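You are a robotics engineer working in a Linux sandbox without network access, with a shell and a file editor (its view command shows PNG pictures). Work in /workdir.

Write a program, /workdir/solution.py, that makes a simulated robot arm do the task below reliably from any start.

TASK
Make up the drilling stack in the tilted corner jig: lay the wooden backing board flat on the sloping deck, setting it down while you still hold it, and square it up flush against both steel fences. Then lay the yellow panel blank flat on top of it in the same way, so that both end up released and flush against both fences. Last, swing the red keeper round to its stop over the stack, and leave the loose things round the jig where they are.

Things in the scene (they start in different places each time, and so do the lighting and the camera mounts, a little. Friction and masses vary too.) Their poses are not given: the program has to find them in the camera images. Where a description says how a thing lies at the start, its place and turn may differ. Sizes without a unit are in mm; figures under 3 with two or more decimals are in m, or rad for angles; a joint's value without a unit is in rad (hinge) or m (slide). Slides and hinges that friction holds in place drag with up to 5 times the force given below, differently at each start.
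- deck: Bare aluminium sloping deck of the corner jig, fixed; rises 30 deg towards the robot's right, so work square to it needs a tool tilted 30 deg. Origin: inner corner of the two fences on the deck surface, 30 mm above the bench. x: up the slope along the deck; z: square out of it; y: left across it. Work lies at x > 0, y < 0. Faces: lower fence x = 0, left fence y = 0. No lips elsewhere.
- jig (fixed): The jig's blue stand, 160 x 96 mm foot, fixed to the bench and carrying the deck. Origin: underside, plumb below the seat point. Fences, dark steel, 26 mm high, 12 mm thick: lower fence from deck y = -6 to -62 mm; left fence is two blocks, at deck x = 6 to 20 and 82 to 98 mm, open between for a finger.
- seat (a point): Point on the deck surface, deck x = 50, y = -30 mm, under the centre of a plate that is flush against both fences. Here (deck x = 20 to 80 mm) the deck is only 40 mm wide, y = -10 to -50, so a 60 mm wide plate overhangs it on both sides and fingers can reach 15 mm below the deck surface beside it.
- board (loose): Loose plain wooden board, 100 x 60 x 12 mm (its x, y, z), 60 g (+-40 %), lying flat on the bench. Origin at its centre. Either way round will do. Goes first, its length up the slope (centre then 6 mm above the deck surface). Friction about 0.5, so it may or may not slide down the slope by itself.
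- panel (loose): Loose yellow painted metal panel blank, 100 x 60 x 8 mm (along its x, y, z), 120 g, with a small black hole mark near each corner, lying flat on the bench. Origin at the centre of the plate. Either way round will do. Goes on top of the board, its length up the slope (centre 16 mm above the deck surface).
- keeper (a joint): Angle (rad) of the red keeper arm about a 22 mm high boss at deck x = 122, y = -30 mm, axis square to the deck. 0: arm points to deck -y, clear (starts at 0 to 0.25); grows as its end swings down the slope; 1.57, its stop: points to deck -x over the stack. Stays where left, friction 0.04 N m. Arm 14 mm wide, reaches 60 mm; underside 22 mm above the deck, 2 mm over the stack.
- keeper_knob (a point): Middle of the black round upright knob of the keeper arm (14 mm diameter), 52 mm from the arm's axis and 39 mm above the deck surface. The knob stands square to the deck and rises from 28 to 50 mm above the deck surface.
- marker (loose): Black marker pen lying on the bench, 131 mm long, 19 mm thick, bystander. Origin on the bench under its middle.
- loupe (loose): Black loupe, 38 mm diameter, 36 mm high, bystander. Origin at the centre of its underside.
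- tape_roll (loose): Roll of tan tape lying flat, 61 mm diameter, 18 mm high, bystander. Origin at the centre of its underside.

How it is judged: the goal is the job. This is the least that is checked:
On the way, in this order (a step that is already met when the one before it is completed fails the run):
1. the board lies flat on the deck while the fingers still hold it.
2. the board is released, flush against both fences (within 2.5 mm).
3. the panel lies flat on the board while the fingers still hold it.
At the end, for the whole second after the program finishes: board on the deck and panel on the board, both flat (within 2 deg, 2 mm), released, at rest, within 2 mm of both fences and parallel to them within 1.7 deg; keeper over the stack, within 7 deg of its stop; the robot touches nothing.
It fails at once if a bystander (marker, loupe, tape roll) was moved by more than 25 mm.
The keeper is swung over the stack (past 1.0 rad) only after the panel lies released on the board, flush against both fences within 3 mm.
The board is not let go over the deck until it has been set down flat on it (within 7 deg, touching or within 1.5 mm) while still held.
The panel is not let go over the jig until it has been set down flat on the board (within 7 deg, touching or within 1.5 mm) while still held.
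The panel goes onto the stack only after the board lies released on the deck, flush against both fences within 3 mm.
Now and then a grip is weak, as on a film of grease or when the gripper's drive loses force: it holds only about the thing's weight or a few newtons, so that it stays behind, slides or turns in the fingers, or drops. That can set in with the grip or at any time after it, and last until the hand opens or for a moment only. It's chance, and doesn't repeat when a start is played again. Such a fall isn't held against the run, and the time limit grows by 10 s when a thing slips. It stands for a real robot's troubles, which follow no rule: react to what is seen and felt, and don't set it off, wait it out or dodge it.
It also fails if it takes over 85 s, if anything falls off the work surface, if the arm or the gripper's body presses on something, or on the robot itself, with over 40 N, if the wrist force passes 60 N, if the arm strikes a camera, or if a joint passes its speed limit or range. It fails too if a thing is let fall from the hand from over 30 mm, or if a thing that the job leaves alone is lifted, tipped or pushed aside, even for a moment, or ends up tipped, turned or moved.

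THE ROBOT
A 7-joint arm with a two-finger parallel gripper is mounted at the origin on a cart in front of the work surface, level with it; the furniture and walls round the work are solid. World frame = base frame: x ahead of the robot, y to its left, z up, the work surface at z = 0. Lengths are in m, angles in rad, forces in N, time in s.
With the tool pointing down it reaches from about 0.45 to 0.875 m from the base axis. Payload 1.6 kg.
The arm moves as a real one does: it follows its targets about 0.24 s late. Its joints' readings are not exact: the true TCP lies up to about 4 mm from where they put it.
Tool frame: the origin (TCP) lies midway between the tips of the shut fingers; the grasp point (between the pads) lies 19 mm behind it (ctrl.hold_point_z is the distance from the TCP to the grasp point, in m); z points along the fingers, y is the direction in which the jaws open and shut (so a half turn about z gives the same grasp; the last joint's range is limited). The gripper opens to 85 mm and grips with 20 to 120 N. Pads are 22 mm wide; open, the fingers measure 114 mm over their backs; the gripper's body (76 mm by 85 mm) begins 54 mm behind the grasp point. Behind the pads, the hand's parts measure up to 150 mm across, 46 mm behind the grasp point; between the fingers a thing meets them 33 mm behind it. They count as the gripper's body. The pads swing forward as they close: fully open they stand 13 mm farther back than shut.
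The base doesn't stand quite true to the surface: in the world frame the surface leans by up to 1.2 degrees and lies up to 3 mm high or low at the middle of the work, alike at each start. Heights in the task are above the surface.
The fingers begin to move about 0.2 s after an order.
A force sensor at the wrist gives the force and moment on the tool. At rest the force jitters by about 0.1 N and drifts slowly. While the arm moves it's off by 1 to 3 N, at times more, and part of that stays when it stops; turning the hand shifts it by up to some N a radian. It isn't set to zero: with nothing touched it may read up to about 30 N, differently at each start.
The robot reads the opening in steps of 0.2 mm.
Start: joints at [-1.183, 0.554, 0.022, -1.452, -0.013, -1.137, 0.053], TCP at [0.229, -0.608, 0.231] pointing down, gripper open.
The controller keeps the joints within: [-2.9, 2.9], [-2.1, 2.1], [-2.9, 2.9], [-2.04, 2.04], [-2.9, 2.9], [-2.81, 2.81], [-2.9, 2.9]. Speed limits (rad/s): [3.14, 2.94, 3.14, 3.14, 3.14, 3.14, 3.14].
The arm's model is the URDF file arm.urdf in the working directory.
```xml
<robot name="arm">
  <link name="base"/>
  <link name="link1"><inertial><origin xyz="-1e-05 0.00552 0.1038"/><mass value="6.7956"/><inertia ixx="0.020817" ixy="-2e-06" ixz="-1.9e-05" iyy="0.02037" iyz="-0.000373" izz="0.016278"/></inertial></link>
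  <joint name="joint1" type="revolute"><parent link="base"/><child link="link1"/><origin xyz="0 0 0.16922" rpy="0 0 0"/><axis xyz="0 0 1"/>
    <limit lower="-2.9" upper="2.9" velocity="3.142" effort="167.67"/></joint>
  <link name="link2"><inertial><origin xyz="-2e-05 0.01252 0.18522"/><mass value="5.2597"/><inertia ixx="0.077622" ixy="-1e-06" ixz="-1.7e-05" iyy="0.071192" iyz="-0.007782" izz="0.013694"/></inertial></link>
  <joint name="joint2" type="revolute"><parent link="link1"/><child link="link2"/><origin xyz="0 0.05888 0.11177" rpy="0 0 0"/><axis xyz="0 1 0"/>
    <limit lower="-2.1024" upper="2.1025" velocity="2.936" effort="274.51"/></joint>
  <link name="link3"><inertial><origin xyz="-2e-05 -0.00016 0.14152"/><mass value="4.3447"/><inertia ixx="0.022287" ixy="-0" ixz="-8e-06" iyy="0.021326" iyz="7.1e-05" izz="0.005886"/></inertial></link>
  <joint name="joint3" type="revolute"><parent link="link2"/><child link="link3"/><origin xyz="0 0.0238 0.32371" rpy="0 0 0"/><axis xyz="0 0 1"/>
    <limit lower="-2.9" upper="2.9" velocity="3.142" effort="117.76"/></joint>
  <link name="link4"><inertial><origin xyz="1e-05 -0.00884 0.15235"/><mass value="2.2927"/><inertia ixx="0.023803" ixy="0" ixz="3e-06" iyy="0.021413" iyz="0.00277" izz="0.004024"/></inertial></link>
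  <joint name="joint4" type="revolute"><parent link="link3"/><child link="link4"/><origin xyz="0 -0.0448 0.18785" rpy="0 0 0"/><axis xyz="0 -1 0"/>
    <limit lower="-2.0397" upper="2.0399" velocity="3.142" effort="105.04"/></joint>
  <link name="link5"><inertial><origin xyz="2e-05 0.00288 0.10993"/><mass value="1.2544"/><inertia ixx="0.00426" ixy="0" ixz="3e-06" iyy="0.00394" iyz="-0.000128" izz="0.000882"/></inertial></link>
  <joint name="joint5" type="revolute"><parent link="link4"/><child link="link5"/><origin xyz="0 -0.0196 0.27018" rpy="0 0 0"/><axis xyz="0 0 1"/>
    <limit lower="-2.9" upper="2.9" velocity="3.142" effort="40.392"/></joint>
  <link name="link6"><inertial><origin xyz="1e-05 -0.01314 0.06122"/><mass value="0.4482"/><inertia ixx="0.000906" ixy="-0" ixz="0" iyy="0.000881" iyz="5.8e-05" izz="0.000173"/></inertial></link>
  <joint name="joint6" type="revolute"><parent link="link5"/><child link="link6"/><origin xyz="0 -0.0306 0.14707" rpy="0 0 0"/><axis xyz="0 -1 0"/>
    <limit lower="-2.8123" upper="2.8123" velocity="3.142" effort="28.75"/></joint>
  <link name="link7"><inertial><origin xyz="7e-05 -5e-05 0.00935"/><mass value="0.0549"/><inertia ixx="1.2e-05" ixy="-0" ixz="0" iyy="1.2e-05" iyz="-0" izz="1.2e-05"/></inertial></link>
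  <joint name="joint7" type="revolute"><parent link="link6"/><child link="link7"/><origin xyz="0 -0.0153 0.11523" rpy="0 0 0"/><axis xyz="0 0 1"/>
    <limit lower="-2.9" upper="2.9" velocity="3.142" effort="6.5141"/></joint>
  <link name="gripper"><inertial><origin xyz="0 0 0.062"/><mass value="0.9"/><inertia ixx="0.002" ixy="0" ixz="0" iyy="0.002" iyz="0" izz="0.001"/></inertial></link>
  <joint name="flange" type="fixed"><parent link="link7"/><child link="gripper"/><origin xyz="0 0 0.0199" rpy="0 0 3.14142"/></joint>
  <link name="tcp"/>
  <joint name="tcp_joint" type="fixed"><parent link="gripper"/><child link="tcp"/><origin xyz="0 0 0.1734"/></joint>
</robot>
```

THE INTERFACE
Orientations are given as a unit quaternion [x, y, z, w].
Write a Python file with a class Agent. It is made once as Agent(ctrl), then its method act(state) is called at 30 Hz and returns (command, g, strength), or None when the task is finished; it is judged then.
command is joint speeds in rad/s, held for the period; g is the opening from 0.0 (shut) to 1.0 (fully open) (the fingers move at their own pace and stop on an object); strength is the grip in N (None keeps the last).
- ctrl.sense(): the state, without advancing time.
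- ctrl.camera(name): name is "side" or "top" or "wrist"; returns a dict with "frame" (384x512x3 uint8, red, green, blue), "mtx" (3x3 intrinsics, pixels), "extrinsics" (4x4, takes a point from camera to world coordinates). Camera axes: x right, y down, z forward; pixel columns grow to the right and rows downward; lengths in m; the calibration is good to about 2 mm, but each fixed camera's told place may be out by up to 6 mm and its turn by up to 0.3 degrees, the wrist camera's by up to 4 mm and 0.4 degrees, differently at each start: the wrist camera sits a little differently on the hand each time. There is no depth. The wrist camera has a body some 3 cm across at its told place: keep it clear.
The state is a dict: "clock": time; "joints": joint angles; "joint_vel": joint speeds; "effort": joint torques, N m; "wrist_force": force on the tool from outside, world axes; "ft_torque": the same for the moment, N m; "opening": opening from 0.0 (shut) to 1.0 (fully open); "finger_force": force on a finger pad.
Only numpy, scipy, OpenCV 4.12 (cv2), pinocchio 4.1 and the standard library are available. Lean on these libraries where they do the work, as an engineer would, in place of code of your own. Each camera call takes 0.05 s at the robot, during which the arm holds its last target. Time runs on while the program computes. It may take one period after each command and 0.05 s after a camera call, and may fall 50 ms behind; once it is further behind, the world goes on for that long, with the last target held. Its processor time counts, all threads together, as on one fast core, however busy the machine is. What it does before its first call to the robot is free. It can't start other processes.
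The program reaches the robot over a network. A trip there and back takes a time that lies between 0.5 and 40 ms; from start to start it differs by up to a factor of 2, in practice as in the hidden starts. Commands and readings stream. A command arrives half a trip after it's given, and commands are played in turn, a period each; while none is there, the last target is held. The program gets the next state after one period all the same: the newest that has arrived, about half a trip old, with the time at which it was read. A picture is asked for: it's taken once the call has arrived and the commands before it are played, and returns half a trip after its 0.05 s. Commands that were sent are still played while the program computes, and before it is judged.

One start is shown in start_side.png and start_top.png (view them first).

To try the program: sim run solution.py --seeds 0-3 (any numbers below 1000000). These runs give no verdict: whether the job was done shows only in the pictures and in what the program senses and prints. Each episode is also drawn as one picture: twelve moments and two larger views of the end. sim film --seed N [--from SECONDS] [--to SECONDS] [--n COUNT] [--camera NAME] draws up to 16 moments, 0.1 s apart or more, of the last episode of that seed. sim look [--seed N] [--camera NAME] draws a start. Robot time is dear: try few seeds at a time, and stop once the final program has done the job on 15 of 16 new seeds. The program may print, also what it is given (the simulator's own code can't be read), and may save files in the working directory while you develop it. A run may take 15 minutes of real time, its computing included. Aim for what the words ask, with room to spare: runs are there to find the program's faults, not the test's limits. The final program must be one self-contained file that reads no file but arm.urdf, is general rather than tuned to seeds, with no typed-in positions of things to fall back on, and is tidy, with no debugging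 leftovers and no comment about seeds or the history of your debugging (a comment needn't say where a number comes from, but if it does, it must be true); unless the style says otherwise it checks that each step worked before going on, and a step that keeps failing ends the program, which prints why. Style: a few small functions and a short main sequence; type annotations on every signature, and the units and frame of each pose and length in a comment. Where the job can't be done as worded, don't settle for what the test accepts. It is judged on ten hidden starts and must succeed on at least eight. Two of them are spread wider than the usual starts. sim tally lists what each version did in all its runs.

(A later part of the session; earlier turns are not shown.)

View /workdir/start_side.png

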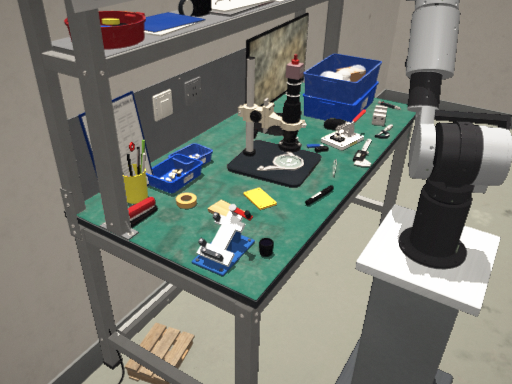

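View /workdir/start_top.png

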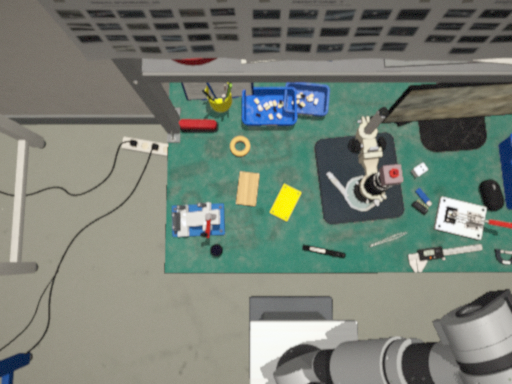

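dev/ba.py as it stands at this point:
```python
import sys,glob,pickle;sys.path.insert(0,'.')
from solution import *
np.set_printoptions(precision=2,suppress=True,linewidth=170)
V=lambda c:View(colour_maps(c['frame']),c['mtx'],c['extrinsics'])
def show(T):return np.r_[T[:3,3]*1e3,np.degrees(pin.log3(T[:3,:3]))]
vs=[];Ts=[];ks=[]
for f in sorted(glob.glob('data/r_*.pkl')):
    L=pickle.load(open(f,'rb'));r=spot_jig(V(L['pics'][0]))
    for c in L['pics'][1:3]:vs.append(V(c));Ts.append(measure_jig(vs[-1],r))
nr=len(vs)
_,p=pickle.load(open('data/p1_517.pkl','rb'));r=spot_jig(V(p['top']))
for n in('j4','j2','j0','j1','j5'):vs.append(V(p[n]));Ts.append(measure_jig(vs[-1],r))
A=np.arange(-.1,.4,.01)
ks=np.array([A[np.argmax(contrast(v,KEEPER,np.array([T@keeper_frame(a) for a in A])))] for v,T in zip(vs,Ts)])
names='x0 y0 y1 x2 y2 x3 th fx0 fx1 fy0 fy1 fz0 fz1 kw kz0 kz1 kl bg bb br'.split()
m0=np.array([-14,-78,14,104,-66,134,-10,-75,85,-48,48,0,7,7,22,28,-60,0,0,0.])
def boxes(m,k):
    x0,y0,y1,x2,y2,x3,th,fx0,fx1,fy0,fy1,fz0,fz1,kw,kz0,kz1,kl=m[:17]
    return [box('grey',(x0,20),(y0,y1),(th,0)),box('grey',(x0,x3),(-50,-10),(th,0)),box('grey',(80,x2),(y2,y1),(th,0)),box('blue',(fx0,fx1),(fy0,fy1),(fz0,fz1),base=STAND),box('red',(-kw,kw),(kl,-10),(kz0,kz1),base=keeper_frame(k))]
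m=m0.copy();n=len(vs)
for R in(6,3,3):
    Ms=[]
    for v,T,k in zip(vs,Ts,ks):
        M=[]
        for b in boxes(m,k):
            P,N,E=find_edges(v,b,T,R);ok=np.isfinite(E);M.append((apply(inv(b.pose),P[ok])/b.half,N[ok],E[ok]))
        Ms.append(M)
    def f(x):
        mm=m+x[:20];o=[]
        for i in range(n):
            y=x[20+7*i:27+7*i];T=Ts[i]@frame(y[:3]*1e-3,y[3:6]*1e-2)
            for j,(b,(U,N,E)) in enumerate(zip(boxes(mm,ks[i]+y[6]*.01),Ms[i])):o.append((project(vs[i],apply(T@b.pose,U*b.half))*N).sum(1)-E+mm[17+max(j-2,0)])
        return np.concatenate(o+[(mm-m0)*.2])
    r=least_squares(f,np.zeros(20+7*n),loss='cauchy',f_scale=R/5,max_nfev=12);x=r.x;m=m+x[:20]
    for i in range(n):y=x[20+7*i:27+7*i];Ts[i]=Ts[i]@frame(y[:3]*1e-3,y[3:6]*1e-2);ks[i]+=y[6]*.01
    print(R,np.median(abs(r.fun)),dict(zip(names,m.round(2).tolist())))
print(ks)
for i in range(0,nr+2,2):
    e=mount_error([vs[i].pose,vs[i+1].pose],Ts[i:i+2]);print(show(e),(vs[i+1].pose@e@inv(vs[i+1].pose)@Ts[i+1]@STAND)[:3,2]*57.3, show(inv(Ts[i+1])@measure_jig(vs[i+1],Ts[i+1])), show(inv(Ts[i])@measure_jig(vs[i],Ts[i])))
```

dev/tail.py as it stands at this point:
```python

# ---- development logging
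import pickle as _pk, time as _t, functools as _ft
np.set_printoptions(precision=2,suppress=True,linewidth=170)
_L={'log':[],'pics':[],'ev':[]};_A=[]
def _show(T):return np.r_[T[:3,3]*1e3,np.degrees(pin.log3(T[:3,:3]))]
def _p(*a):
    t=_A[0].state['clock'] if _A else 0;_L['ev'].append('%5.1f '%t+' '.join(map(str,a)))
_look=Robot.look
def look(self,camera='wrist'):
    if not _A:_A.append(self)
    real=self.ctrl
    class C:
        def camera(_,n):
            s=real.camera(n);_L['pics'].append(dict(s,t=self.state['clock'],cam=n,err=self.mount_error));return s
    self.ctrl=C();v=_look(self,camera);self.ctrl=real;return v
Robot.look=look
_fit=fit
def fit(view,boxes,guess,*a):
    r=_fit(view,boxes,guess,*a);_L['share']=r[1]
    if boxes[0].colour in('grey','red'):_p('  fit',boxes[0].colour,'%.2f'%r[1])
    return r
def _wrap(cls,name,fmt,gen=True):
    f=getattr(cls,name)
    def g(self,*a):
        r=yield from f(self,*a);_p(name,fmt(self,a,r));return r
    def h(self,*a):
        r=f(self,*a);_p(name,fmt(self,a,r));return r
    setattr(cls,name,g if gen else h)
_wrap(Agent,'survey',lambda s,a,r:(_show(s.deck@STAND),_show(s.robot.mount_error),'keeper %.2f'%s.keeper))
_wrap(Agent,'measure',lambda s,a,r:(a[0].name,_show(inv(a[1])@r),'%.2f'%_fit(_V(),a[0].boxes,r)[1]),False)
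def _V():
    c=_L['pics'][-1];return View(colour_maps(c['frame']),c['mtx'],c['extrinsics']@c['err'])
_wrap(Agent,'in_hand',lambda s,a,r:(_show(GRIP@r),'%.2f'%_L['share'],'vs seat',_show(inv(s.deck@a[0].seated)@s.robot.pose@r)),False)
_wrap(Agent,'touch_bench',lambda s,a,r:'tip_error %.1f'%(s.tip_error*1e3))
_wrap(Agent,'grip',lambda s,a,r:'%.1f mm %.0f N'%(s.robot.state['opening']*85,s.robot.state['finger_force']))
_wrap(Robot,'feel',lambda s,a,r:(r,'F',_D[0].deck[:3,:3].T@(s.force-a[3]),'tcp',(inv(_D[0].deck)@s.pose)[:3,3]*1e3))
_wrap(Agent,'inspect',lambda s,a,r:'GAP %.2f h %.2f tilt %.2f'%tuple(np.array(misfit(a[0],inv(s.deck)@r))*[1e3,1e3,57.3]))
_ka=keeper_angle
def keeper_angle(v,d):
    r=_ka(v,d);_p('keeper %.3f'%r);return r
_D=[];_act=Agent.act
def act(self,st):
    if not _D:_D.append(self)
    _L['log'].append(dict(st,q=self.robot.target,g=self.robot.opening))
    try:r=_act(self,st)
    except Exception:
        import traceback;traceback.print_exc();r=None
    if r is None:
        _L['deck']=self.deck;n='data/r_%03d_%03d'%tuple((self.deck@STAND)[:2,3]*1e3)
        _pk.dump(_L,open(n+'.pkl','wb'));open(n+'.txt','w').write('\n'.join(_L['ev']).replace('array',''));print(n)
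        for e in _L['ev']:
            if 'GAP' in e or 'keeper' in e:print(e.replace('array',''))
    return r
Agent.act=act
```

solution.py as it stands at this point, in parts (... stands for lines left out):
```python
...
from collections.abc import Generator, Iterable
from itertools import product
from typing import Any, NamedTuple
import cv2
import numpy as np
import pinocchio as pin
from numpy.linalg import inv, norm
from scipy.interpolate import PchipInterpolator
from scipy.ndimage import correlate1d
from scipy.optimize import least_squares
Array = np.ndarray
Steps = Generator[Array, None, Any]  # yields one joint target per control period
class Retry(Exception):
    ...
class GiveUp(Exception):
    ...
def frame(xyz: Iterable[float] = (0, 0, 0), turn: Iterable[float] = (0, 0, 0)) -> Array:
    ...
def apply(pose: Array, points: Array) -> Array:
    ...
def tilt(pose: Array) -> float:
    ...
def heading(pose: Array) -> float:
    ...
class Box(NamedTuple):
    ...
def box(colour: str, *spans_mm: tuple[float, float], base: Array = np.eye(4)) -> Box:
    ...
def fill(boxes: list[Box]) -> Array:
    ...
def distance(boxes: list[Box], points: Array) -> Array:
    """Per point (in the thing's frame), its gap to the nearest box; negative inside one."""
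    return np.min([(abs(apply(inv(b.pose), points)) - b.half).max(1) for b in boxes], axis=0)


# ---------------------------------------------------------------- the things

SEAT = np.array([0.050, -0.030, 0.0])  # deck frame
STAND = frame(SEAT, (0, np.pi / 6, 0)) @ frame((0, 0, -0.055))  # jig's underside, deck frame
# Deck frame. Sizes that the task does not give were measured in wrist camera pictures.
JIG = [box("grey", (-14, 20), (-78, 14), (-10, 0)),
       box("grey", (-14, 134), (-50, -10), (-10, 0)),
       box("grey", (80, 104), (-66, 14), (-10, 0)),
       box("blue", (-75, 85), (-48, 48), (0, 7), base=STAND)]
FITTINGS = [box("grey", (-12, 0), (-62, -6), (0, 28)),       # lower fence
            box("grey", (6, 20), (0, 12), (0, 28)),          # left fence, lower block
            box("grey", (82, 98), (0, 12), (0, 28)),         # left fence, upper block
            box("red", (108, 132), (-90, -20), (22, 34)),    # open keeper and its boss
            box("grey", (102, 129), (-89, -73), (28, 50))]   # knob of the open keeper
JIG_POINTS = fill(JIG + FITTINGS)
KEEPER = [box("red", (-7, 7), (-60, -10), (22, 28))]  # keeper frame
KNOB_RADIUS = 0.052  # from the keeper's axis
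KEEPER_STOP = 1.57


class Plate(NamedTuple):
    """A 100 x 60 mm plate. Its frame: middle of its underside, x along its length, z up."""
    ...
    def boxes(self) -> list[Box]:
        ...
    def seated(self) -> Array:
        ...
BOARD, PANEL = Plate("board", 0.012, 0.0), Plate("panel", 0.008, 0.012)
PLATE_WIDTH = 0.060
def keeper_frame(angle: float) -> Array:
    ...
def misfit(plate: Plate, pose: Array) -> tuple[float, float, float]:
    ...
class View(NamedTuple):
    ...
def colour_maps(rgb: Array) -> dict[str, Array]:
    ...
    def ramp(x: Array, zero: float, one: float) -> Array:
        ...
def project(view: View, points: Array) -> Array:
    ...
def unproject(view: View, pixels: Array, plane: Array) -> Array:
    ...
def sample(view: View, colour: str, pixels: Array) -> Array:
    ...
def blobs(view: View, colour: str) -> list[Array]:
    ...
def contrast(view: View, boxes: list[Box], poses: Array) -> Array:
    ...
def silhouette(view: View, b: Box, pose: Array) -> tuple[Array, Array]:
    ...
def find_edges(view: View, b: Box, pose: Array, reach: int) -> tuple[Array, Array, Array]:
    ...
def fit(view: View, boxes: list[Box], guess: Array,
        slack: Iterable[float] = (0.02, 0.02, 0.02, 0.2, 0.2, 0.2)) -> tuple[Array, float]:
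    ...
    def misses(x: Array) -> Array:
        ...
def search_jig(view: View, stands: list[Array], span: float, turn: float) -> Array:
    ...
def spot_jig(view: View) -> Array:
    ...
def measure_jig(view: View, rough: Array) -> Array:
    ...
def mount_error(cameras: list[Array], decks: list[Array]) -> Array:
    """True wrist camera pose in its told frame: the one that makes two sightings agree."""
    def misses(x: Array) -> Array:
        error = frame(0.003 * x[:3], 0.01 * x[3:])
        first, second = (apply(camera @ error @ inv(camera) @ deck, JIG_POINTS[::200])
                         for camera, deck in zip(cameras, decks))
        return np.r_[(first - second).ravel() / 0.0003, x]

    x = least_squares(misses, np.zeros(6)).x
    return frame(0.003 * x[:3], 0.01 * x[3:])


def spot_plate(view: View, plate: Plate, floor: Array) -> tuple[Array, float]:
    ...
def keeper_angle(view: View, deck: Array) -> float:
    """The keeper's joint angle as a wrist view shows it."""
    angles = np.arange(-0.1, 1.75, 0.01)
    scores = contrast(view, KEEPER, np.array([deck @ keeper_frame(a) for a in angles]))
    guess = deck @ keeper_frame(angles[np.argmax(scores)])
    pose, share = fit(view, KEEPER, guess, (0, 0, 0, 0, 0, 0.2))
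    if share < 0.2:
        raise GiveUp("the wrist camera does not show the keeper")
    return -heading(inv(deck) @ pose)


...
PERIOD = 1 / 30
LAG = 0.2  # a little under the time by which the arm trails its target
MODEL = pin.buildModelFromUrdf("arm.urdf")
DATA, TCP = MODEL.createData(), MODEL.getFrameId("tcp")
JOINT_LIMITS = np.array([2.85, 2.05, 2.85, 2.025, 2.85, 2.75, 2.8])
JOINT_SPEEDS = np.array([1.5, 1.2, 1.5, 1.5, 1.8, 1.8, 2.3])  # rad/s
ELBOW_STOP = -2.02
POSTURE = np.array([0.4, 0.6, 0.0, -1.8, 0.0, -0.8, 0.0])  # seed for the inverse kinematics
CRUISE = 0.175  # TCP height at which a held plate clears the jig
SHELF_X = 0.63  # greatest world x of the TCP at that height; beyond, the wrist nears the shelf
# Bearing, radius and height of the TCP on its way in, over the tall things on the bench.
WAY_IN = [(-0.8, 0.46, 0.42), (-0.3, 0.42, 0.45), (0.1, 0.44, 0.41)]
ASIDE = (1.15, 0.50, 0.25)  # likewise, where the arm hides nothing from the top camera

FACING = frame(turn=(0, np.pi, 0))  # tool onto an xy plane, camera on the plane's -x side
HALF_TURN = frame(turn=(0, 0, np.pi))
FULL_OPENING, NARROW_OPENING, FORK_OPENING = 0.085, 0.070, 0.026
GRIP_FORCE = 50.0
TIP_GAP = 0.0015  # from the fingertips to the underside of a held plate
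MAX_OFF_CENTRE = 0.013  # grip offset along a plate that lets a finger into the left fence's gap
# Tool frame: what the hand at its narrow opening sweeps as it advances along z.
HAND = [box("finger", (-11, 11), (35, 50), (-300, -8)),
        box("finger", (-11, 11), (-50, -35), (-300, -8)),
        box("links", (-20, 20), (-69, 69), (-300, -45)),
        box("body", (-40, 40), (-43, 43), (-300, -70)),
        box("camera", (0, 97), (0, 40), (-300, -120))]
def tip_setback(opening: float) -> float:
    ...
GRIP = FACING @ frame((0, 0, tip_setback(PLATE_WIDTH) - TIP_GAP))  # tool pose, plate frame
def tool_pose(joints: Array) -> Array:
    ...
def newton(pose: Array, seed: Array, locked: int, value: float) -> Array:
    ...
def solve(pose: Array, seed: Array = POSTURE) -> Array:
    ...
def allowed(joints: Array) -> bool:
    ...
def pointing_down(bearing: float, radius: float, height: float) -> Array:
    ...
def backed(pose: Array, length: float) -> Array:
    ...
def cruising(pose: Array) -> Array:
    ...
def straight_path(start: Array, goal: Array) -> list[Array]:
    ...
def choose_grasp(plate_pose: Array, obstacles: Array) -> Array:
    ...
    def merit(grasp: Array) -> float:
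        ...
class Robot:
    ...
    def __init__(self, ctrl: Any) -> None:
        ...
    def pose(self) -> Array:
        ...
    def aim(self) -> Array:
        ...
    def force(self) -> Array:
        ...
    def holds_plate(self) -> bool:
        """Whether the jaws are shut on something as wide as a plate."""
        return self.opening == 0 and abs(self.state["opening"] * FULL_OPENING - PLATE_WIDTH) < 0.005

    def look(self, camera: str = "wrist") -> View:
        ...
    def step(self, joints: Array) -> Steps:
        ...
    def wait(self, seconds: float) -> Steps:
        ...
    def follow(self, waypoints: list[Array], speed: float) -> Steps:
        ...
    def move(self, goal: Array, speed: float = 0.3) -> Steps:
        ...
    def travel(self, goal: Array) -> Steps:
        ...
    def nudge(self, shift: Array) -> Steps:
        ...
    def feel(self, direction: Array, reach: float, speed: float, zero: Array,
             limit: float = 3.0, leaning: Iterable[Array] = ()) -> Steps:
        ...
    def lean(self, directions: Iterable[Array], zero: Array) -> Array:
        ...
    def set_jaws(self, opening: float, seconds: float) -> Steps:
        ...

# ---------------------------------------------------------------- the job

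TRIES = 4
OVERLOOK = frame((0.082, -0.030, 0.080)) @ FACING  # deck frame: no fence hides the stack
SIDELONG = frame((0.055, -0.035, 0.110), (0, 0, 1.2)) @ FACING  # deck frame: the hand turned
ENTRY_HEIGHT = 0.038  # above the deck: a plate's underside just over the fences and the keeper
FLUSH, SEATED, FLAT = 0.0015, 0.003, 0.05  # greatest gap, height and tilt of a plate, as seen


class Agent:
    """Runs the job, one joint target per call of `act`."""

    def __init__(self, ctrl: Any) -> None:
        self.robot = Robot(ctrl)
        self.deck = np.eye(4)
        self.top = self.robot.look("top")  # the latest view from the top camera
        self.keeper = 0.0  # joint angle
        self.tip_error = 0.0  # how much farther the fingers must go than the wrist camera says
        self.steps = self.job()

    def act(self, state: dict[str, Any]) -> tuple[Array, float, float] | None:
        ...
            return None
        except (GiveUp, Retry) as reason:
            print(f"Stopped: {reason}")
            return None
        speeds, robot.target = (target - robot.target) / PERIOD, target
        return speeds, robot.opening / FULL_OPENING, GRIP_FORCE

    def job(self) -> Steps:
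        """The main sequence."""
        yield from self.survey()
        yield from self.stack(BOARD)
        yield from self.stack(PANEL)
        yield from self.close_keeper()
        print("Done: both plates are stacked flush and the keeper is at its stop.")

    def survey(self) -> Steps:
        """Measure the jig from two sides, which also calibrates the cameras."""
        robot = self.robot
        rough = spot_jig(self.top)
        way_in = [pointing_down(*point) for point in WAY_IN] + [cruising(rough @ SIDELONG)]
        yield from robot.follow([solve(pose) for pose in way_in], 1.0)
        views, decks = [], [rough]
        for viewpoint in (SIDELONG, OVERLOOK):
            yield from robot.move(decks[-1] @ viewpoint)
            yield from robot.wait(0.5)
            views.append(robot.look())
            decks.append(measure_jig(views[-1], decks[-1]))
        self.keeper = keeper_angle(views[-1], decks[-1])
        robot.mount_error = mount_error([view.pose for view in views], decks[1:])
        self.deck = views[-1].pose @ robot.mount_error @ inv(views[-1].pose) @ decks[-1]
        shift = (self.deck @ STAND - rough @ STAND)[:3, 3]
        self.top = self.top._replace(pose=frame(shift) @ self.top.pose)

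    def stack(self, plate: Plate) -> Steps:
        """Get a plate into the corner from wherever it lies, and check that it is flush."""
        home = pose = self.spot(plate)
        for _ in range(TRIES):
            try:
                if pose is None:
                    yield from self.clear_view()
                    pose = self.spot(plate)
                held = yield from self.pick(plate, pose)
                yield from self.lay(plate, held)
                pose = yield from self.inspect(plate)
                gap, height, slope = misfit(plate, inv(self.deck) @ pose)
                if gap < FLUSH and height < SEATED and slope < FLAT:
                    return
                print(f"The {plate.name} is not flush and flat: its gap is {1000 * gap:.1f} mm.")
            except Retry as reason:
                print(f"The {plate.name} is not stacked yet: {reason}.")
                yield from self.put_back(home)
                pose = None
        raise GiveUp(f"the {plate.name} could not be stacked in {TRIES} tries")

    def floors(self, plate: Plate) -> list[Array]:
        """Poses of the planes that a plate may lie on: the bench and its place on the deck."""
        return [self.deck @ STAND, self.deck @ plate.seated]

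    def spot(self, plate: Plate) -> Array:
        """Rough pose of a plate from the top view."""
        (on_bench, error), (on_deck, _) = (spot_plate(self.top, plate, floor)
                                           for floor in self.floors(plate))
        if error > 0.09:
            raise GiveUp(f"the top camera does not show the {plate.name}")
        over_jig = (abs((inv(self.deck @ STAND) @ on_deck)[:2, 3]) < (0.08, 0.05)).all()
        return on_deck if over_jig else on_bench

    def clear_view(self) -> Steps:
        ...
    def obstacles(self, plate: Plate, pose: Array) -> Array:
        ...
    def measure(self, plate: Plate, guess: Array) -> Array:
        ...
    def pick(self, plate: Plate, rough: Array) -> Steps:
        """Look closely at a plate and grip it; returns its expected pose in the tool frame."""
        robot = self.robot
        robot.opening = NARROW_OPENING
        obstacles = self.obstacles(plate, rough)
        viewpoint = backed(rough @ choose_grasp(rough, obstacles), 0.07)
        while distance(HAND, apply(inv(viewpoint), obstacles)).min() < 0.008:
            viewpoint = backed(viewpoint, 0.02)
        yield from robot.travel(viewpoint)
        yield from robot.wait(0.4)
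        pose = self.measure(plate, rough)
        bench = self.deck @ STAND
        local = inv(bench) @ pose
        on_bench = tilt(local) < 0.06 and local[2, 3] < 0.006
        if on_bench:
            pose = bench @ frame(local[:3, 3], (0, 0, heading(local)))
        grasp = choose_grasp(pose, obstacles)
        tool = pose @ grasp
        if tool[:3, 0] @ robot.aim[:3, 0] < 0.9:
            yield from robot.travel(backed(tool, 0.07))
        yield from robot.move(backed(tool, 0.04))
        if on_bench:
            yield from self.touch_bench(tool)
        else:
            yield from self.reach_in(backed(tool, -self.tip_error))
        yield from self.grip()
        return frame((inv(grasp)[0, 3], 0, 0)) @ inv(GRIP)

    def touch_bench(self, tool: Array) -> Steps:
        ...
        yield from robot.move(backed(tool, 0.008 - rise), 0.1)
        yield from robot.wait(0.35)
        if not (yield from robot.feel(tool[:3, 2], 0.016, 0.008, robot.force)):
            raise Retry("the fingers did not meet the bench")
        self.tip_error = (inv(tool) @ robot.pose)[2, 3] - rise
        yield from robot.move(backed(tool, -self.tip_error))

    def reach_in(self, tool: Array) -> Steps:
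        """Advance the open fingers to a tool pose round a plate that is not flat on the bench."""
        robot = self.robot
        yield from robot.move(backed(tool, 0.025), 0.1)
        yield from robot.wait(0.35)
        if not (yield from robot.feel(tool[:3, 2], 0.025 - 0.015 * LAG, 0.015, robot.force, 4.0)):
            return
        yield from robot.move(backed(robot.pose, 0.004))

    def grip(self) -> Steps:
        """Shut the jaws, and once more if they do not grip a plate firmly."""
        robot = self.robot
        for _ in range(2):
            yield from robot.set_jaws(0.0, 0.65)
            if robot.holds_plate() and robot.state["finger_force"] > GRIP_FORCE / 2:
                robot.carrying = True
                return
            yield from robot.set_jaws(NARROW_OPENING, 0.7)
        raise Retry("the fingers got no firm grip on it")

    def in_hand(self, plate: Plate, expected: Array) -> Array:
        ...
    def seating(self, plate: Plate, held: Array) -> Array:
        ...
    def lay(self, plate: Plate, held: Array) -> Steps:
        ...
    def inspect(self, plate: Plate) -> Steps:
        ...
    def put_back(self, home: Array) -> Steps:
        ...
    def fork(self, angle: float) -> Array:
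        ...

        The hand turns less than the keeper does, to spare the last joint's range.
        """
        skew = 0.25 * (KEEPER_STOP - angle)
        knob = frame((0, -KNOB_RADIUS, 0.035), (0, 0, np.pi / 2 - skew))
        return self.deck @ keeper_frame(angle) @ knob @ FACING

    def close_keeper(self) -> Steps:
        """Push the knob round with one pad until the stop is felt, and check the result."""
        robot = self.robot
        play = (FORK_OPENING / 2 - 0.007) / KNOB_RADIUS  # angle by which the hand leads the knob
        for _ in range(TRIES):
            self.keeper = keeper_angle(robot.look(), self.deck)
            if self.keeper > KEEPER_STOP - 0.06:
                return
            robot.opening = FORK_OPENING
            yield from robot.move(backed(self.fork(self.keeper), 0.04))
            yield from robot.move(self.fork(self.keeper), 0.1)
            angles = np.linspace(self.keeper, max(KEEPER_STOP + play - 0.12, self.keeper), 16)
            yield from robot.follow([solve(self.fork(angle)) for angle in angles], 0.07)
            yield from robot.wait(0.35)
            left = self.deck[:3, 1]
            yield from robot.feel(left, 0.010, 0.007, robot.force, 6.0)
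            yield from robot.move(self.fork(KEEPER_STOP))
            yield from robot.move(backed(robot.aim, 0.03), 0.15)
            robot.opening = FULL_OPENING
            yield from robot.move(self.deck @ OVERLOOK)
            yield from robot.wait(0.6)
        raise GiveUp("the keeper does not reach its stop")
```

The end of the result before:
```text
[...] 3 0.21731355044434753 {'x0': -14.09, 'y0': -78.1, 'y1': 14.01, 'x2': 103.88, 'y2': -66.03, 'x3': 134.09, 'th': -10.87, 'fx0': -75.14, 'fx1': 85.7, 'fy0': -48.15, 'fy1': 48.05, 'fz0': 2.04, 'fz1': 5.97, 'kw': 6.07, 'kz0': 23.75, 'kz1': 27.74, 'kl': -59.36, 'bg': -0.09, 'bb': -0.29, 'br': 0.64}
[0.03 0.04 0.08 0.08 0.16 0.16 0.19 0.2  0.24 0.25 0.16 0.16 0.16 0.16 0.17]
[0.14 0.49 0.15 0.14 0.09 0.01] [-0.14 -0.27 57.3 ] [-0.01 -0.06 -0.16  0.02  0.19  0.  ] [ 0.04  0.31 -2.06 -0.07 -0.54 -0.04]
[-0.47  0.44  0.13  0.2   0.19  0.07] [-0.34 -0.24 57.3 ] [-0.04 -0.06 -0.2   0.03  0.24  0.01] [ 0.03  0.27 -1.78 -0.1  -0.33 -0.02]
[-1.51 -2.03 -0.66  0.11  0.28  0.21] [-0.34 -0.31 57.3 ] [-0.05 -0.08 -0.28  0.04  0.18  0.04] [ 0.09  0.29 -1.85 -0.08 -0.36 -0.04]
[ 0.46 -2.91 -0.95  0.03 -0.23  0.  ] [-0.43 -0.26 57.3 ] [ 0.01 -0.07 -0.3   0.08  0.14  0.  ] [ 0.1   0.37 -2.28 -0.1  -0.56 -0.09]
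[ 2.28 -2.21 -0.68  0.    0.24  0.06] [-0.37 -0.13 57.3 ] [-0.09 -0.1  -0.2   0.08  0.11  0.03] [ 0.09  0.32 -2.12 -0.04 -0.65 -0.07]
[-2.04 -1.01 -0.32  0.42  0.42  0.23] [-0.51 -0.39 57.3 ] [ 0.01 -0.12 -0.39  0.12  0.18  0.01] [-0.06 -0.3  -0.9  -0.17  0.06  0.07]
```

```bash
cd /workdir; cat > dev/ed.py <<'E'
s=open('solution.py').read()
def rep(a,b):
    global s
    assert s.count(a)==1,(s.count(a),a)
    s=s.replace(a,b)
def save():open('solution.py','w').write(s)
E
python3 - <<'E'
exec(open('dev/ed.py').read())
s=s.replace("(-10, 0))","(-10.8, 0))")
rep('(-75, 85), (-48, 48), (0, 7)','(-75.3, 85.8), (-48.2, 48.2), (2, 6)')
rep('(-7, 7), (-60, -10), (22, 28))]  # keeper frame','(-6, 6), (-59, -10), (24, 28))]  # keeper frame; sizes as they look in pictures')
rep("""    guess = deck @ keeper_frame(angles[np.argmax(scores)])
    pose, share = fit(view, KEEPER, guess, (0, 0, 0, 0, 0, 0.2))
    if share < 0.2:
        raise GiveUp("the wrist camera does not show the keeper")
""","""    if scores.max() < 0.15:
        raise GiveUp("the wrist camera does not show the keeper")
    pose, _ = fit(view, KEEPER, deck @ keeper_frame(angles[scores.argmax()]), (0, 0, 0, 0, 0, 0.2))
""")
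save()
E
cat > dev/chk.py <<'E'
import sys,glob,pickle;sys.path.insert(0,'.')
from solution import *
np.set_printoptions(precision=2,suppress=True,linewidth=190)
V=lambda c,e=np.eye(4):View(colour_maps(c['frame']),c['mtx'],c['extrinsics']@e)
def show(T):return np.r_[T[:3,3]*1e3,np.degrees(pin.log3(T[:3,:3]))]
for f in sorted(glob.glob('data/r_*.pkl')):
    L=pickle.load(open(f,'rb'));r=spot_jig(V(L['pics'][0]));vs=[V(c) for c in L['pics'][1:3]];Ts=[measure_jig(v,r) for v in vs]
    e=mount_error([v.pose for v in vs],Ts);J=vs[1].pose@e@inv(vs[1].pose)@Ts[1]@STAND
    sc=contrast(vs[1],KEEPER,np.array([Ts[1]@keeper_frame(a) for a in np.arange(-.1,1.75,.01)])).max()
    print(f,show(e),J[:2,2]*57.3,'z %.1f'%(J[2,3]*1e3),'%.2f %.2f'%tuple(fit(v,JIG,T)[1] for v,T in zip(vs,Ts)),'k %.3f %.3f c%.2f'%(*[keeper_angle(v,T) for v,T in zip(vs,Ts)],sc),'end %.3f'%keeper_angle(V(L['pics'][-1],e),J@inv(STAND)))
E
OMP_NUM_THREADS=1 python3 dev/chk.py
```

```text
data/r_022_-30.pkl [ 0.05 -1.33 -0.42 -0.25  0.19  0.1 ] [-0.21  0.06] z -0.7 0.65 0.62 k 0.031 0.042 c0.74 end 0.042
data/r_480_306.pkl [-1.03 -1.06 -0.34 -0.11  0.38  0.19] [-0.52 -0.07] z 3.7 0.64 0.62 k 0.077 0.086 c0.74 end 1.589
data/r_509_225.pkl [-1.72 -3.39 -1.1  -0.19  0.39  0.3 ] [-0.39 -0.08] z 3.5 0.66 0.62 k 0.165 0.171 c0.75 end 1.591
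data/r_547_279.pkl [ 0.54 -4.45 -1.45 -0.3  -0.18  0.07] [-0.47  0.04] z 2.7 0.65 0.63 k 0.191 0.200 c0.74 end 1.595
data/r_566_304.pkl [ 2.81 -4.   -1.24 -0.41  0.22  0.08] [-0.48  0.25] z 3.8 0.63 0.64 k 0.241 0.253 c0.74 end 1.588
```

```bash
cd /workdir; cat >> dev/g.py <<'E'
print('====')
print('knob',tri(f((759,383)),f((1098,423))),'ring',tri(f((862,405)),f((1162,548))),'lamp',tri(f((770,538)),f((1024,510))))
E
python3 dev/g.py | sed -n '/====/,$p'
python3 - <<'E'
exec(open('dev/ed.py').read())
rep('(-6, 6), (-59, -10), (24, 28))]  # keeper frame; sizes as they look in pictures','(-6.5, 6.5), (-59, -10), (23, 28))]  # its arm as it looks, keeper frame')
s=s.replace("0.01 * x[3:]","0.005 * x[3:]")
rep("FULL_OPENING, NARROW_OPENING, FORK_OPENING = 0.085, 0.070, 0.026\n",
"""FULL_OPENING, NARROW_OPENING, FORK_OPENING = 0.085, 0.070, 0.026
GRIP_OPENING = 0.046  # ordered while gripping: jaws that lose a plate stop short of shutting
""")
rep('''        """Whether the jaws are shut on something as wide as a plate."""
        return self.opening == 0 and abs(self.state["opening"] * FULL_OPENING - PLATE_WIDTH) < 0.005
''','''        """Whether something as wide as a plate keeps the jaws from closing as ordered."""
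        width = self.state["opening"] * FULL_OPENING
        return self.opening == GRIP_OPENING and width > PLATE_WIDTH - 0.005
''')
rep("robot.set_jaws(0.0, 0.65)","robot.set_jaws(GRIP_OPENING, 0.65)")
rep("> GRIP_FORCE / 2:","> 0.8 * GRIP_FORCE:")
rep("FLUSH, SEATED, FLAT = 0.0015, 0.003, 0.05  # greatest gap, height and tilt of a plate, as seen",
"FLUSH, SEATED, FLAT = 0.0015, 0.003, 0.07  # greatest gap, height and tilt of a plate, as seen")
rep("TRIES = 4\n","SPARE_TRIES = 4  # failed tries, of all steps together, after which the program gives up\n")
a=s.index("    def job(self)");b=s.index("    def survey(")
s=s[:a]+'''    def job(self) -> Steps:
        """The main sequence."""
        yield from self.survey()
        while self.unstacked:
            yield from self.stack(self.unstacked[0])
        yield from self.close_keeper()
        self.check_flush(PANEL, self.measure(PANEL, self.deck @ PANEL.seated))
        print("Done: both plates are stacked flush and the keeper is at its stop.")

    def note_failure(self, reason: str) -> None:
        """Count a failed try, and give up after too many."""
        self.failures += 1
        if self.failures > SPARE_TRIES:
            raise GiveUp(f"too many failed tries; the last: {reason}")
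        print(f"Trying again: {reason}.")

'''+s[b:]
a=s.index("    def stack(self");b=s.index("    def floors(")
s=s[:a]+'''    def stack(self, plate: Plate) -> Steps:
        """One try at getting a plate flush into the corner from wherever it lies."""
        try:
            held = yield from self.pick(plate, self.spot(plate))
            held = yield from self.carry(plate, held)
            yield from self.lay(plate, held)
            self.check_flush(plate, self.measure(plate, self.deck @ plate.seated))
            self.unstacked.remove(plate)
        except Retry as reason:
            yield from self.free_hand()
            self.note_failure(f"{plate.name}: {reason}")
            yield from self.clear_view()

    def check_flush(self, plate: Plate, pose: Array) -> None:
        """Raise Retry unless a plate at this pose lies flat in its place against both fences."""
        gap, height, slope = misfit(plate, inv(self.deck) @ pose)
        if gap > FLUSH or height > SEATED or slope > FLAT:
            raise Retry(f"the {plate.name} lies {1000 * gap:.1f} mm from a fence, "
                        f"{1000 * height:.1f} mm high and {np.degrees(slope):.1f} deg tilted")

'''+s[b:]
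rep('''raise GiveUp(f"the top camera does not show the {plate.name}")''','''raise Retry("the top camera does not show it")''')
rep("""        self.keeper = 0.0  # joint angle
""","""        self.unstacked = [BOARD, PANEL]
        self.failures = 0
        self.free_place = np.eye(4)  # where a plate was last lifted off the bench
        self.keeper = 0.0  # joint angle
""")
rep("""            pose = bench @ frame(local[:3, 3], (0, 0, heading(local)))
""","""            pose = self.free_place = bench @ frame(local[:3, 3], (0, 0, heading(local)))
""")
a=s.index("    def reach_in(");b=s.index("    def grip(")
s=s[:a]+'''    def reach_in(self, tool: Array) -> Steps:
        """Advance the open fingers to a tool pose round a plate that is not flat on the bench."""
        robot = self.robot
        yield from robot.move(backed(tool, 0.02), 0.1)
        yield from robot.wait(0.35)
        blocked = yield from robot.feel(tool[:3, 2], 0.02 - 0.012 * LAG, 0.012, robot.force, 4.0)
        if blocked:
            yield from robot.move(backed(robot.pose, 0.004))

'''+s[b:]
a=s.index("    def lay(");b=s.index("    def fork(")
s=s[:a]+'''    def carry(self, plate: Plate, held: Array) -> Steps:
        """Bring the plate to just above the fences; returns its pose in the tool frame."""
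        robot = self.robot
        yield from robot.move(backed(robot.aim, 0.04), 0.15)
        held = self.in_hand(plate, held)
        yield from robot.travel(cruising(self.seating(plate, held)))
        if plate == PANEL:
            yield from self.check_board()
        above = frame((ENTRY_HEIGHT - plate.level) * self.deck[:3, 2])
        for _ in range(2):
            held = self.in_hand(plate, held)
            yield from robot.move(above @ self.seating(plate, held), 0.2)
        return held

    def check_board(self) -> Steps:
        """Make sure, by the end of it that shows, that nothing has knocked the stacked board."""
        yield from self.robot.wait(0.3)
        pose, share = fit(self.robot.look(), BOARD.boxes, self.deck @ BOARD.seated,
                          (0.01, 0.01, 0, 0, 0, 0.1))
        if share < 0.1 or misfit(BOARD, inv(self.deck) @ pose)[0] > FLUSH + 0.0005:
            self.unstacked.insert(0, BOARD)
            raise Retry("the board is no longer flush")

    def lay(self, plate: Plate, held: Array) -> Steps:
        """Set the plate down, slide it to both fences, let go and draw back to look at it."""
        robot = self.robot
        upslope, left, normal = self.deck[:3, :3].T
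        yield from robot.wait(0.3)
        zero = robot.force
        if (yield from robot.feel(-normal, ENTRY_HEIGHT - plate.level - 0.010, 0.025, zero, 5.0)):
            raise Retry("it met something on the way down")
        # A plate that slides in the fingers gives no firm push back, so the camera judges these.
        yield from robot.feel(-normal, 0.008, 0.006, zero)
        yield from robot.feel(-upslope, 0.009, 0.006, zero, 5.0, [-normal])
        yield from robot.feel(left, 0.007, 0.006, zero, 7.0, [-normal, -upslope])
        for _ in range(12):
            yield from robot.nudge(robot.lean([-normal, -upslope, left], zero) * PERIOD)
        _, height, slope = misfit(plate, inv(self.deck) @ robot.pose @ self.in_hand(plate, held))
        if height > SEATED or slope > FLAT:
            raise Retry("it does not lie flat")
        yield from robot.set_jaws(NARROW_OPENING + 0.004, 0.5)
        yield from self.draw_back()

    def draw_back(self) -> Steps:
        """Lift the empty hand off the deck and bring it to rest overlooking the stack."""
        robot = self.robot
        yield from robot.move(frame(0.035 * self.deck[:3, 2]) @ robot.aim, 0.15)
        robot.opening = FULL_OPENING
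        yield from robot.move(self.deck @ OVERLOOK)
        yield from robot.wait(0.5)

    def free_hand(self) -> Steps:
        """Back off after a failed try; a plate still in the hand is set down on the bench."""
        robot = self.robot
        robot.carrying = False
        yield from robot.move(backed(robot.aim, 0.04))
        if robot.holds_plate():
            tool = self.free_place @ choose_grasp(self.free_place, apply(self.deck, JIG_POINTS))
            yield from robot.travel(backed(tool, 0.055))
            yield from robot.wait(0.4)
            yield from robot.feel(tool[:3, 2], 0.06, 0.018, robot.force, 4.0)
            yield from robot.set_jaws(NARROW_OPENING, 0.5)
            yield from robot.move(backed(robot.aim, 0.04), 0.15)

'''+s[b:]
a=s.index("    def close_keeper(")
s=s[:a]+'''    def swing(self, angle: float) -> Steps:
        """Push the knob round with one pad, from a keeper angle until the stop is felt."""
        robot = self.robot
        play = (FORK_OPENING / 2 - 0.007) / KNOB_RADIUS  # angle by which the hand leads the knob
        robot.opening = FORK_OPENING
        yield from robot.move(backed(self.fork(angle), 0.04))
        yield from robot.move(self.fork(angle), 0.1)
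        arc = np.linspace(angle, KEEPER_STOP + play - 0.12, 16)
        yield from robot.follow([solve(self.fork(a)) for a in arc], 0.07)
        yield from robot.wait(0.35)
        yield from robot.feel(self.deck[:3, 1], 0.010, 0.007, robot.force, 6.0)
        yield from robot.move(self.fork(KEEPER_STOP))
        yield from self.draw_back()

    def close_keeper(self) -> Steps:
        """Swing the keeper until the wrist camera shows it at its stop."""
        angle = keeper_angle(self.robot.look(), self.deck)
        while True:
            yield from self.swing(angle)
            angle = keeper_angle(self.robot.look(), self.deck)
            if angle > KEEPER_STOP - 0.06:
                return
            self.note_failure(f"the keeper stands at {angle:.2f} rad, short of its stop")
'''
save()
t=open('dev/tail.py').read()
t=t.replace("""_wrap(Agent,'inspect',lambda s,a,r:'GAP %.2f h %.2f tilt %.2f'%tuple(np.array(misfit(a[0],inv(s.deck)@r))*[1e3,1e3,57.3]))""",
"""_mf=misfit
def misfit(pl,T):
    import sys
    r=_mf(pl,T);w=sys._getframe(1).f_code.co_name
    _p('GAP' if w!='lay' else 'gap',w,pl.name,'%.2f h %.2f tilt %.2f yaw %.2f share %.2f'%(*np.array(r)*[1e3,1e3,57.3],heading(T)*57.3,_L['share']) );return r
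_wrap(Agent,'note_failure',lambda s,a,r:'FAIL '+a[0],False)""")
t=t.replace("if 'GAP' in e or 'keeper' in e","if 'GAP' in e or 'keeper' in e or 'FAIL' in e")
t=t.replace("""    if r is None:
""","""    if self.robot.carrying and not _S['was']:_S['n']+=1;_S['t']=st['clock']
    _S['was']=self.robot.carrying
    if r is not None and self.robot.carrying and _S['n'] in DROPS and 0<st['clock']-_S['t']-DROPS[_S['n']]<.25:r=(r[0],.74,r[2])
    if r is None:
""").replace("_D=[];","_S=dict(was=False,n=0,t=0);_D=[];")
open('dev/tail.py','w').write(t)
E
cat > dev/go.sh <<'E'
cd /workdir; (cat solution.py dev/tail.py; echo "DROPS={$2}") > dev/run.py; sim run dev/run.py --seeds $1
E
sh dev/go.sh 4 "1:1.9,3:3.3"; grep -v "fit " $(ls -t data/r_*.txt | head -1)
```

```text
====
knob [ 0.6399 -0.1289  0.1696] ring [ 0.5345 -0.1876  0.1431] lamp [ 0.5952 -0.0864  0.0035]
seed 4: stopped at 85.00 s: out of time (85.0 s, 0.52 s of it while the program computed)
  peaks (forces smoothed over 0.04 s; joint_speed as a share of its limit): {'wrist_N': 54.03, 'joint_speed': 0.68}
  printed:
    Trying again: board: it slipped out of the fingers.
    Trying again: panel: the board is no longer flush.
    Trying again: panel: the board is no longer flush.
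seed 4 drawn, picture: /workdir/pics/film_8_4.png
1 run
  5.3 keeper 0.209
  5.3 survey (([566.79, 304.18,   3.75,   0.35,  -1.21, -72.9 ]), ([ 1.12, -5.91, -1.88, -0.86,  0.65,  0.35]), 'keeper 0.21')
  7.8 measure ('board', ([-0.87, -2.15, -1.69,  0.49,  0.23,  0.42]), '1.00')
 10.5 feel (True, 'F', ([ 5.32, -1.42, 12.69]), 'tcp', ([ 213.28,  -76.45, -169.55]))
 10.6 touch_bench tip_error -0.0
 11.3 grip 58.3 mm 54 N
 11.8 in_hand (([-0.53, -0.61,  0.14, -0.  ,  0.26, -0.09]), '0.90', 'vs seat', ([ 177.73,  -48.18, -145.06,    7.  ,   29.68,   26.8 ]))
 13.8 in_hand (([-0.35, -0.68, -0.19, -0.  ,  0.36, -0.16]), '0.90', 'vs seat', ([ 27.28,  -8.14, 121.82,  -1.24,   3.27,   3.2 ]))
 14.6 in_hand (([-0.31, -0.73, -0.18, -0.  ,  0.16, -0.13]), '0.89', 'vs seat', ([ 4.02, -4.05, 60.84, -0.07, -0.25, -0.  ]))
 16.4 feel (False, 'F', ([ 0.09, -0.13, -0.1 ]), 'tcp', ([ 54.15, -33.24,   6.74]))
 17.5 feel (True, 'F', ([ 0.29, -1.43,  5.73]), 'tcp', ([ 54.16, -33.24,  -4.06]))
 18.9 feel (True, 'F', ([6.35, 1.79, 2.01]), 'tcp', ([ 49.9 , -32.76,  -3.96]))
 20.2 feel (True, 'F', ([ 6.67, -7.73,  3.59]), 'tcp', ([ 49.93, -30.2 ,  -3.97]))
 20.6 in_hand (([ 6.22, -0.78, -0.18,  0.  ,  0.67, -0.24]), '0.84', 'vs seat', ([ 6.11, -0.93,  0.14, -0.43,  0.14, -0.17]))
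 22.5 measure ('board', ([ 0.12, -0.08, -0.05, -0.53, -0.21, -0.05]), '0.97')
 22.5 inspect GAP 0.14 h 0.05 tilt 0.57
 25.1 measure ('panel', ([-1.39,  1.64,  0.85,  0.27, -0.06, -0.1 ]), '1.00')
 27.7 feel (True, 'F', ([ 8.2 , -0.36, 17.74]), 'tcp', ([ 130.32, -209.97, -118.27]))
 27.8 touch_bench tip_error -0.4
 28.5 grip 58.7 mm 31 N
 28.9 in_hand (([-1.41, -0.49,  0.87, -0.  , -0.13,  0.03]), '0.94', 'vs seat', ([  93.85, -179.52, -104.05,   -8.49,   29.06,  -31.52]))
 30.9 in_hand (([-1.29, -0.54,  0.54, -0.  , -0.47,  0.13]), '0.94', 'vs seat', ([ 24.68, -23.61, 112.48,  -1.31,   3.09,  -3.45]))
 31.8 in_hand (([-1.31, -0.51,  0.75, -0.  , -0.67,  0.14]), '0.93', 'vs seat', ([ 4.46, -3.9 , 49.31, -0.04, -0.36,  0.02]))
 33.0 feel (False, 'F', ([0.05, 0.16, 0.44]), 'tcp', ([ 55.09, -33.46,  18.26]))
 34.0 feel (True, 'F', ([ 0.42, -0.73,  4.1 ]), 'tcp', ([ 55.1 , -33.42,   7.86]))
 35.8 feel (False, 'F', ([ 3.02, -0.72,  1.79]), 'tcp', ([ 46.44, -33.53,   7.88]))
 36.9 feel (True, 'F', ([ 0.12, -8.06,  5.1 ]), 'tcp', ([ 44.23, -29.96,   7.85]))
 37.3 in_hand (([ 8.44, -0.64,  0.89,  0.  , -0.75, -0.08]), '0.89', 'vs seat', ([ 2.8 , -0.6 ,  0.75, -0.24, -0.15, -0.17]))
 39.2 measure ('panel', ([ 0.12, -0.1 , -0.  , -0.57, -0.25, -0.06]), '1.00')
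 39.2 inspect GAP 0.15 h 0.00 tilt 0.62
 39.2 keeper 0.207
 44.1 feel (True, 'F', ([ 0.16, -6.89,  4.16]), 'tcp', ([ 70.12, -23.41,  34.83]))
 45.5 keeper 1.568
```

View /workdir/pics/film_8_4.png

```bash
cd /workdir; sim film --seed 4 --from 12 --to 27 --n 16 --camera wrist; cat > dev/cb.py <<'E'
import sys,glob,pickle;sys.path.insert(0,'.')
from solution import *
np.set_printoptions(precision=2,suppress=True,linewidth=190)
V=lambda c:View(colour_maps(c['frame']),c['mtx'],c['extrinsics']@c['err'])
def show(T):return np.r_[T[:3,3]*1e3,np.degrees(pin.log3(T[:3,:3]))]
ims=[]
for f in sorted(glob.glob('data/r_[1-9]*.pkl')):
    L=pickle.load(open(f,'rb'));deck=L['deck'];v=V(L['pics'][11])
    T,sh=fit(v,BOARD.boxes,deck@BOARD.seated,(0.01,0.01,0,0,0,0.1));print(f,sh,show(inv(deck@BOARD.seated)@T),misfit(BOARD,inv(deck)@T))
    ims.append(np.vstack([L['pics'][11]['frame'][:,:,::-1],cv2.cvtColor(np.uint8(v.colours['board']*255),8)]))
cv2.imwrite('data/m.png',np.hstack(ims[:4]))
E
python3 dev/cb.py
```

View /workdir/data/m.png

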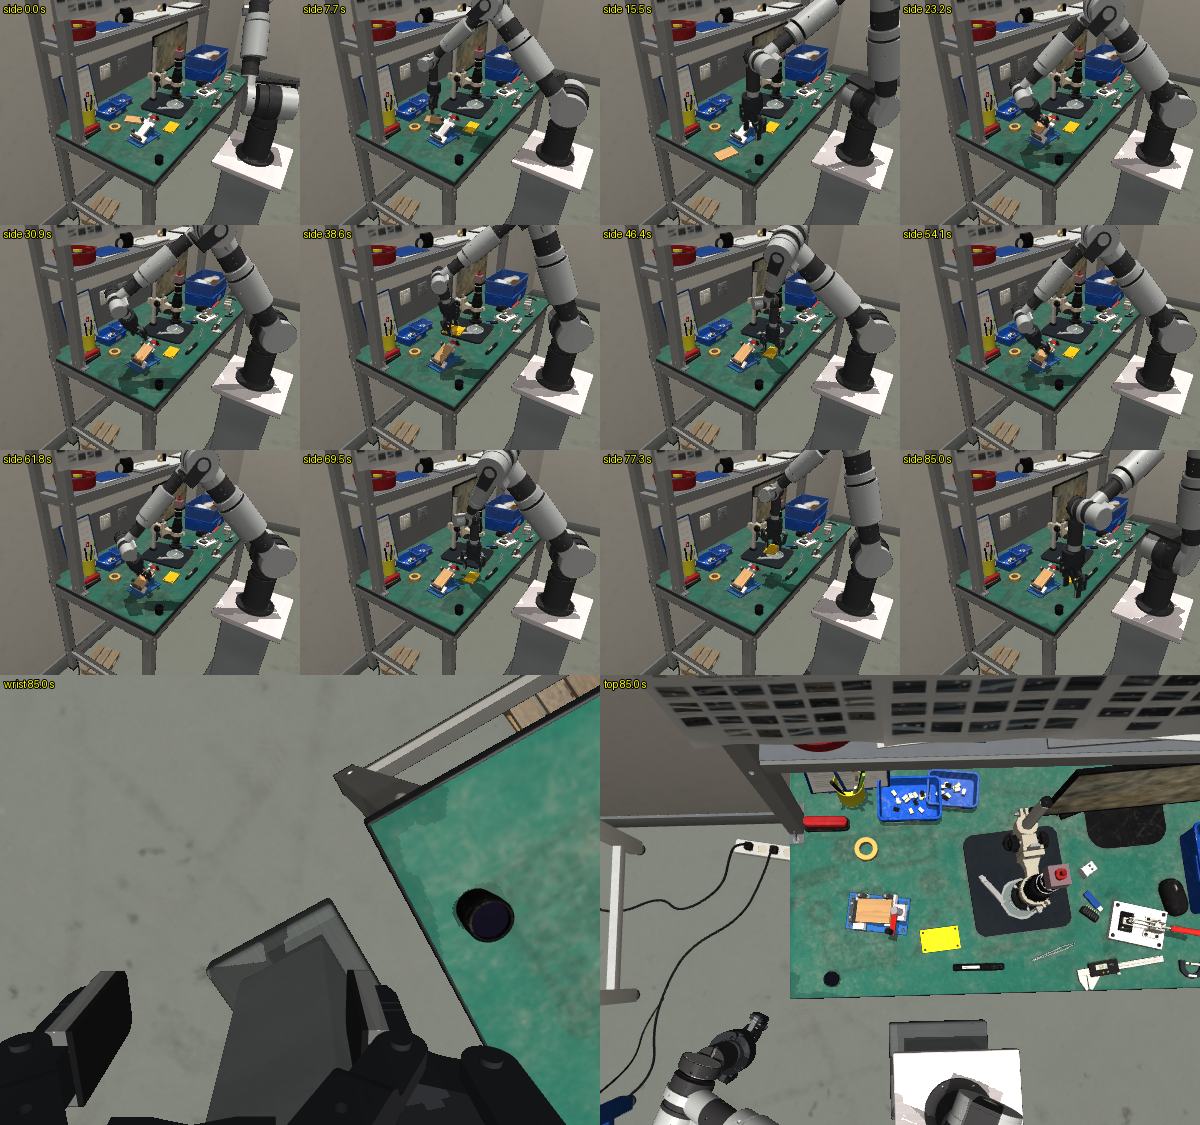

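```text
picture: /workdir/pics/part_0_4.png
data/r_480_306.pkl 0.5813953488372093 [ 0.05  0.29  0.   -0.    0.    0.13] (np.float64(0.00011593697648275281), np.float64(2.7755575615628914e-17), 1.4901161193847656e-08)
data/r_509_225.pkl 0.4462809917355372 [0.8  0.23 0.   0.   0.   0.27] (np.float64(0.0009374455699534753), np.float64(0.0), 0.0)
data/r_547_279.pkl 0.48031496062992124 [-0.39 -0.19  0.    0.    0.    0.03] (np.float64(0.00021776735514148285), np.float64(0.0), 1.4901161193847656e-08)
data/r_566_304.pkl 0.5967741935483871 [ 0.71  0.28 -0.   -0.   -0.   -0.22] (np.float64(0.0008232730471903829), np.float64(4.163336342344337e-17), 1.4901161193847656e-08)
```

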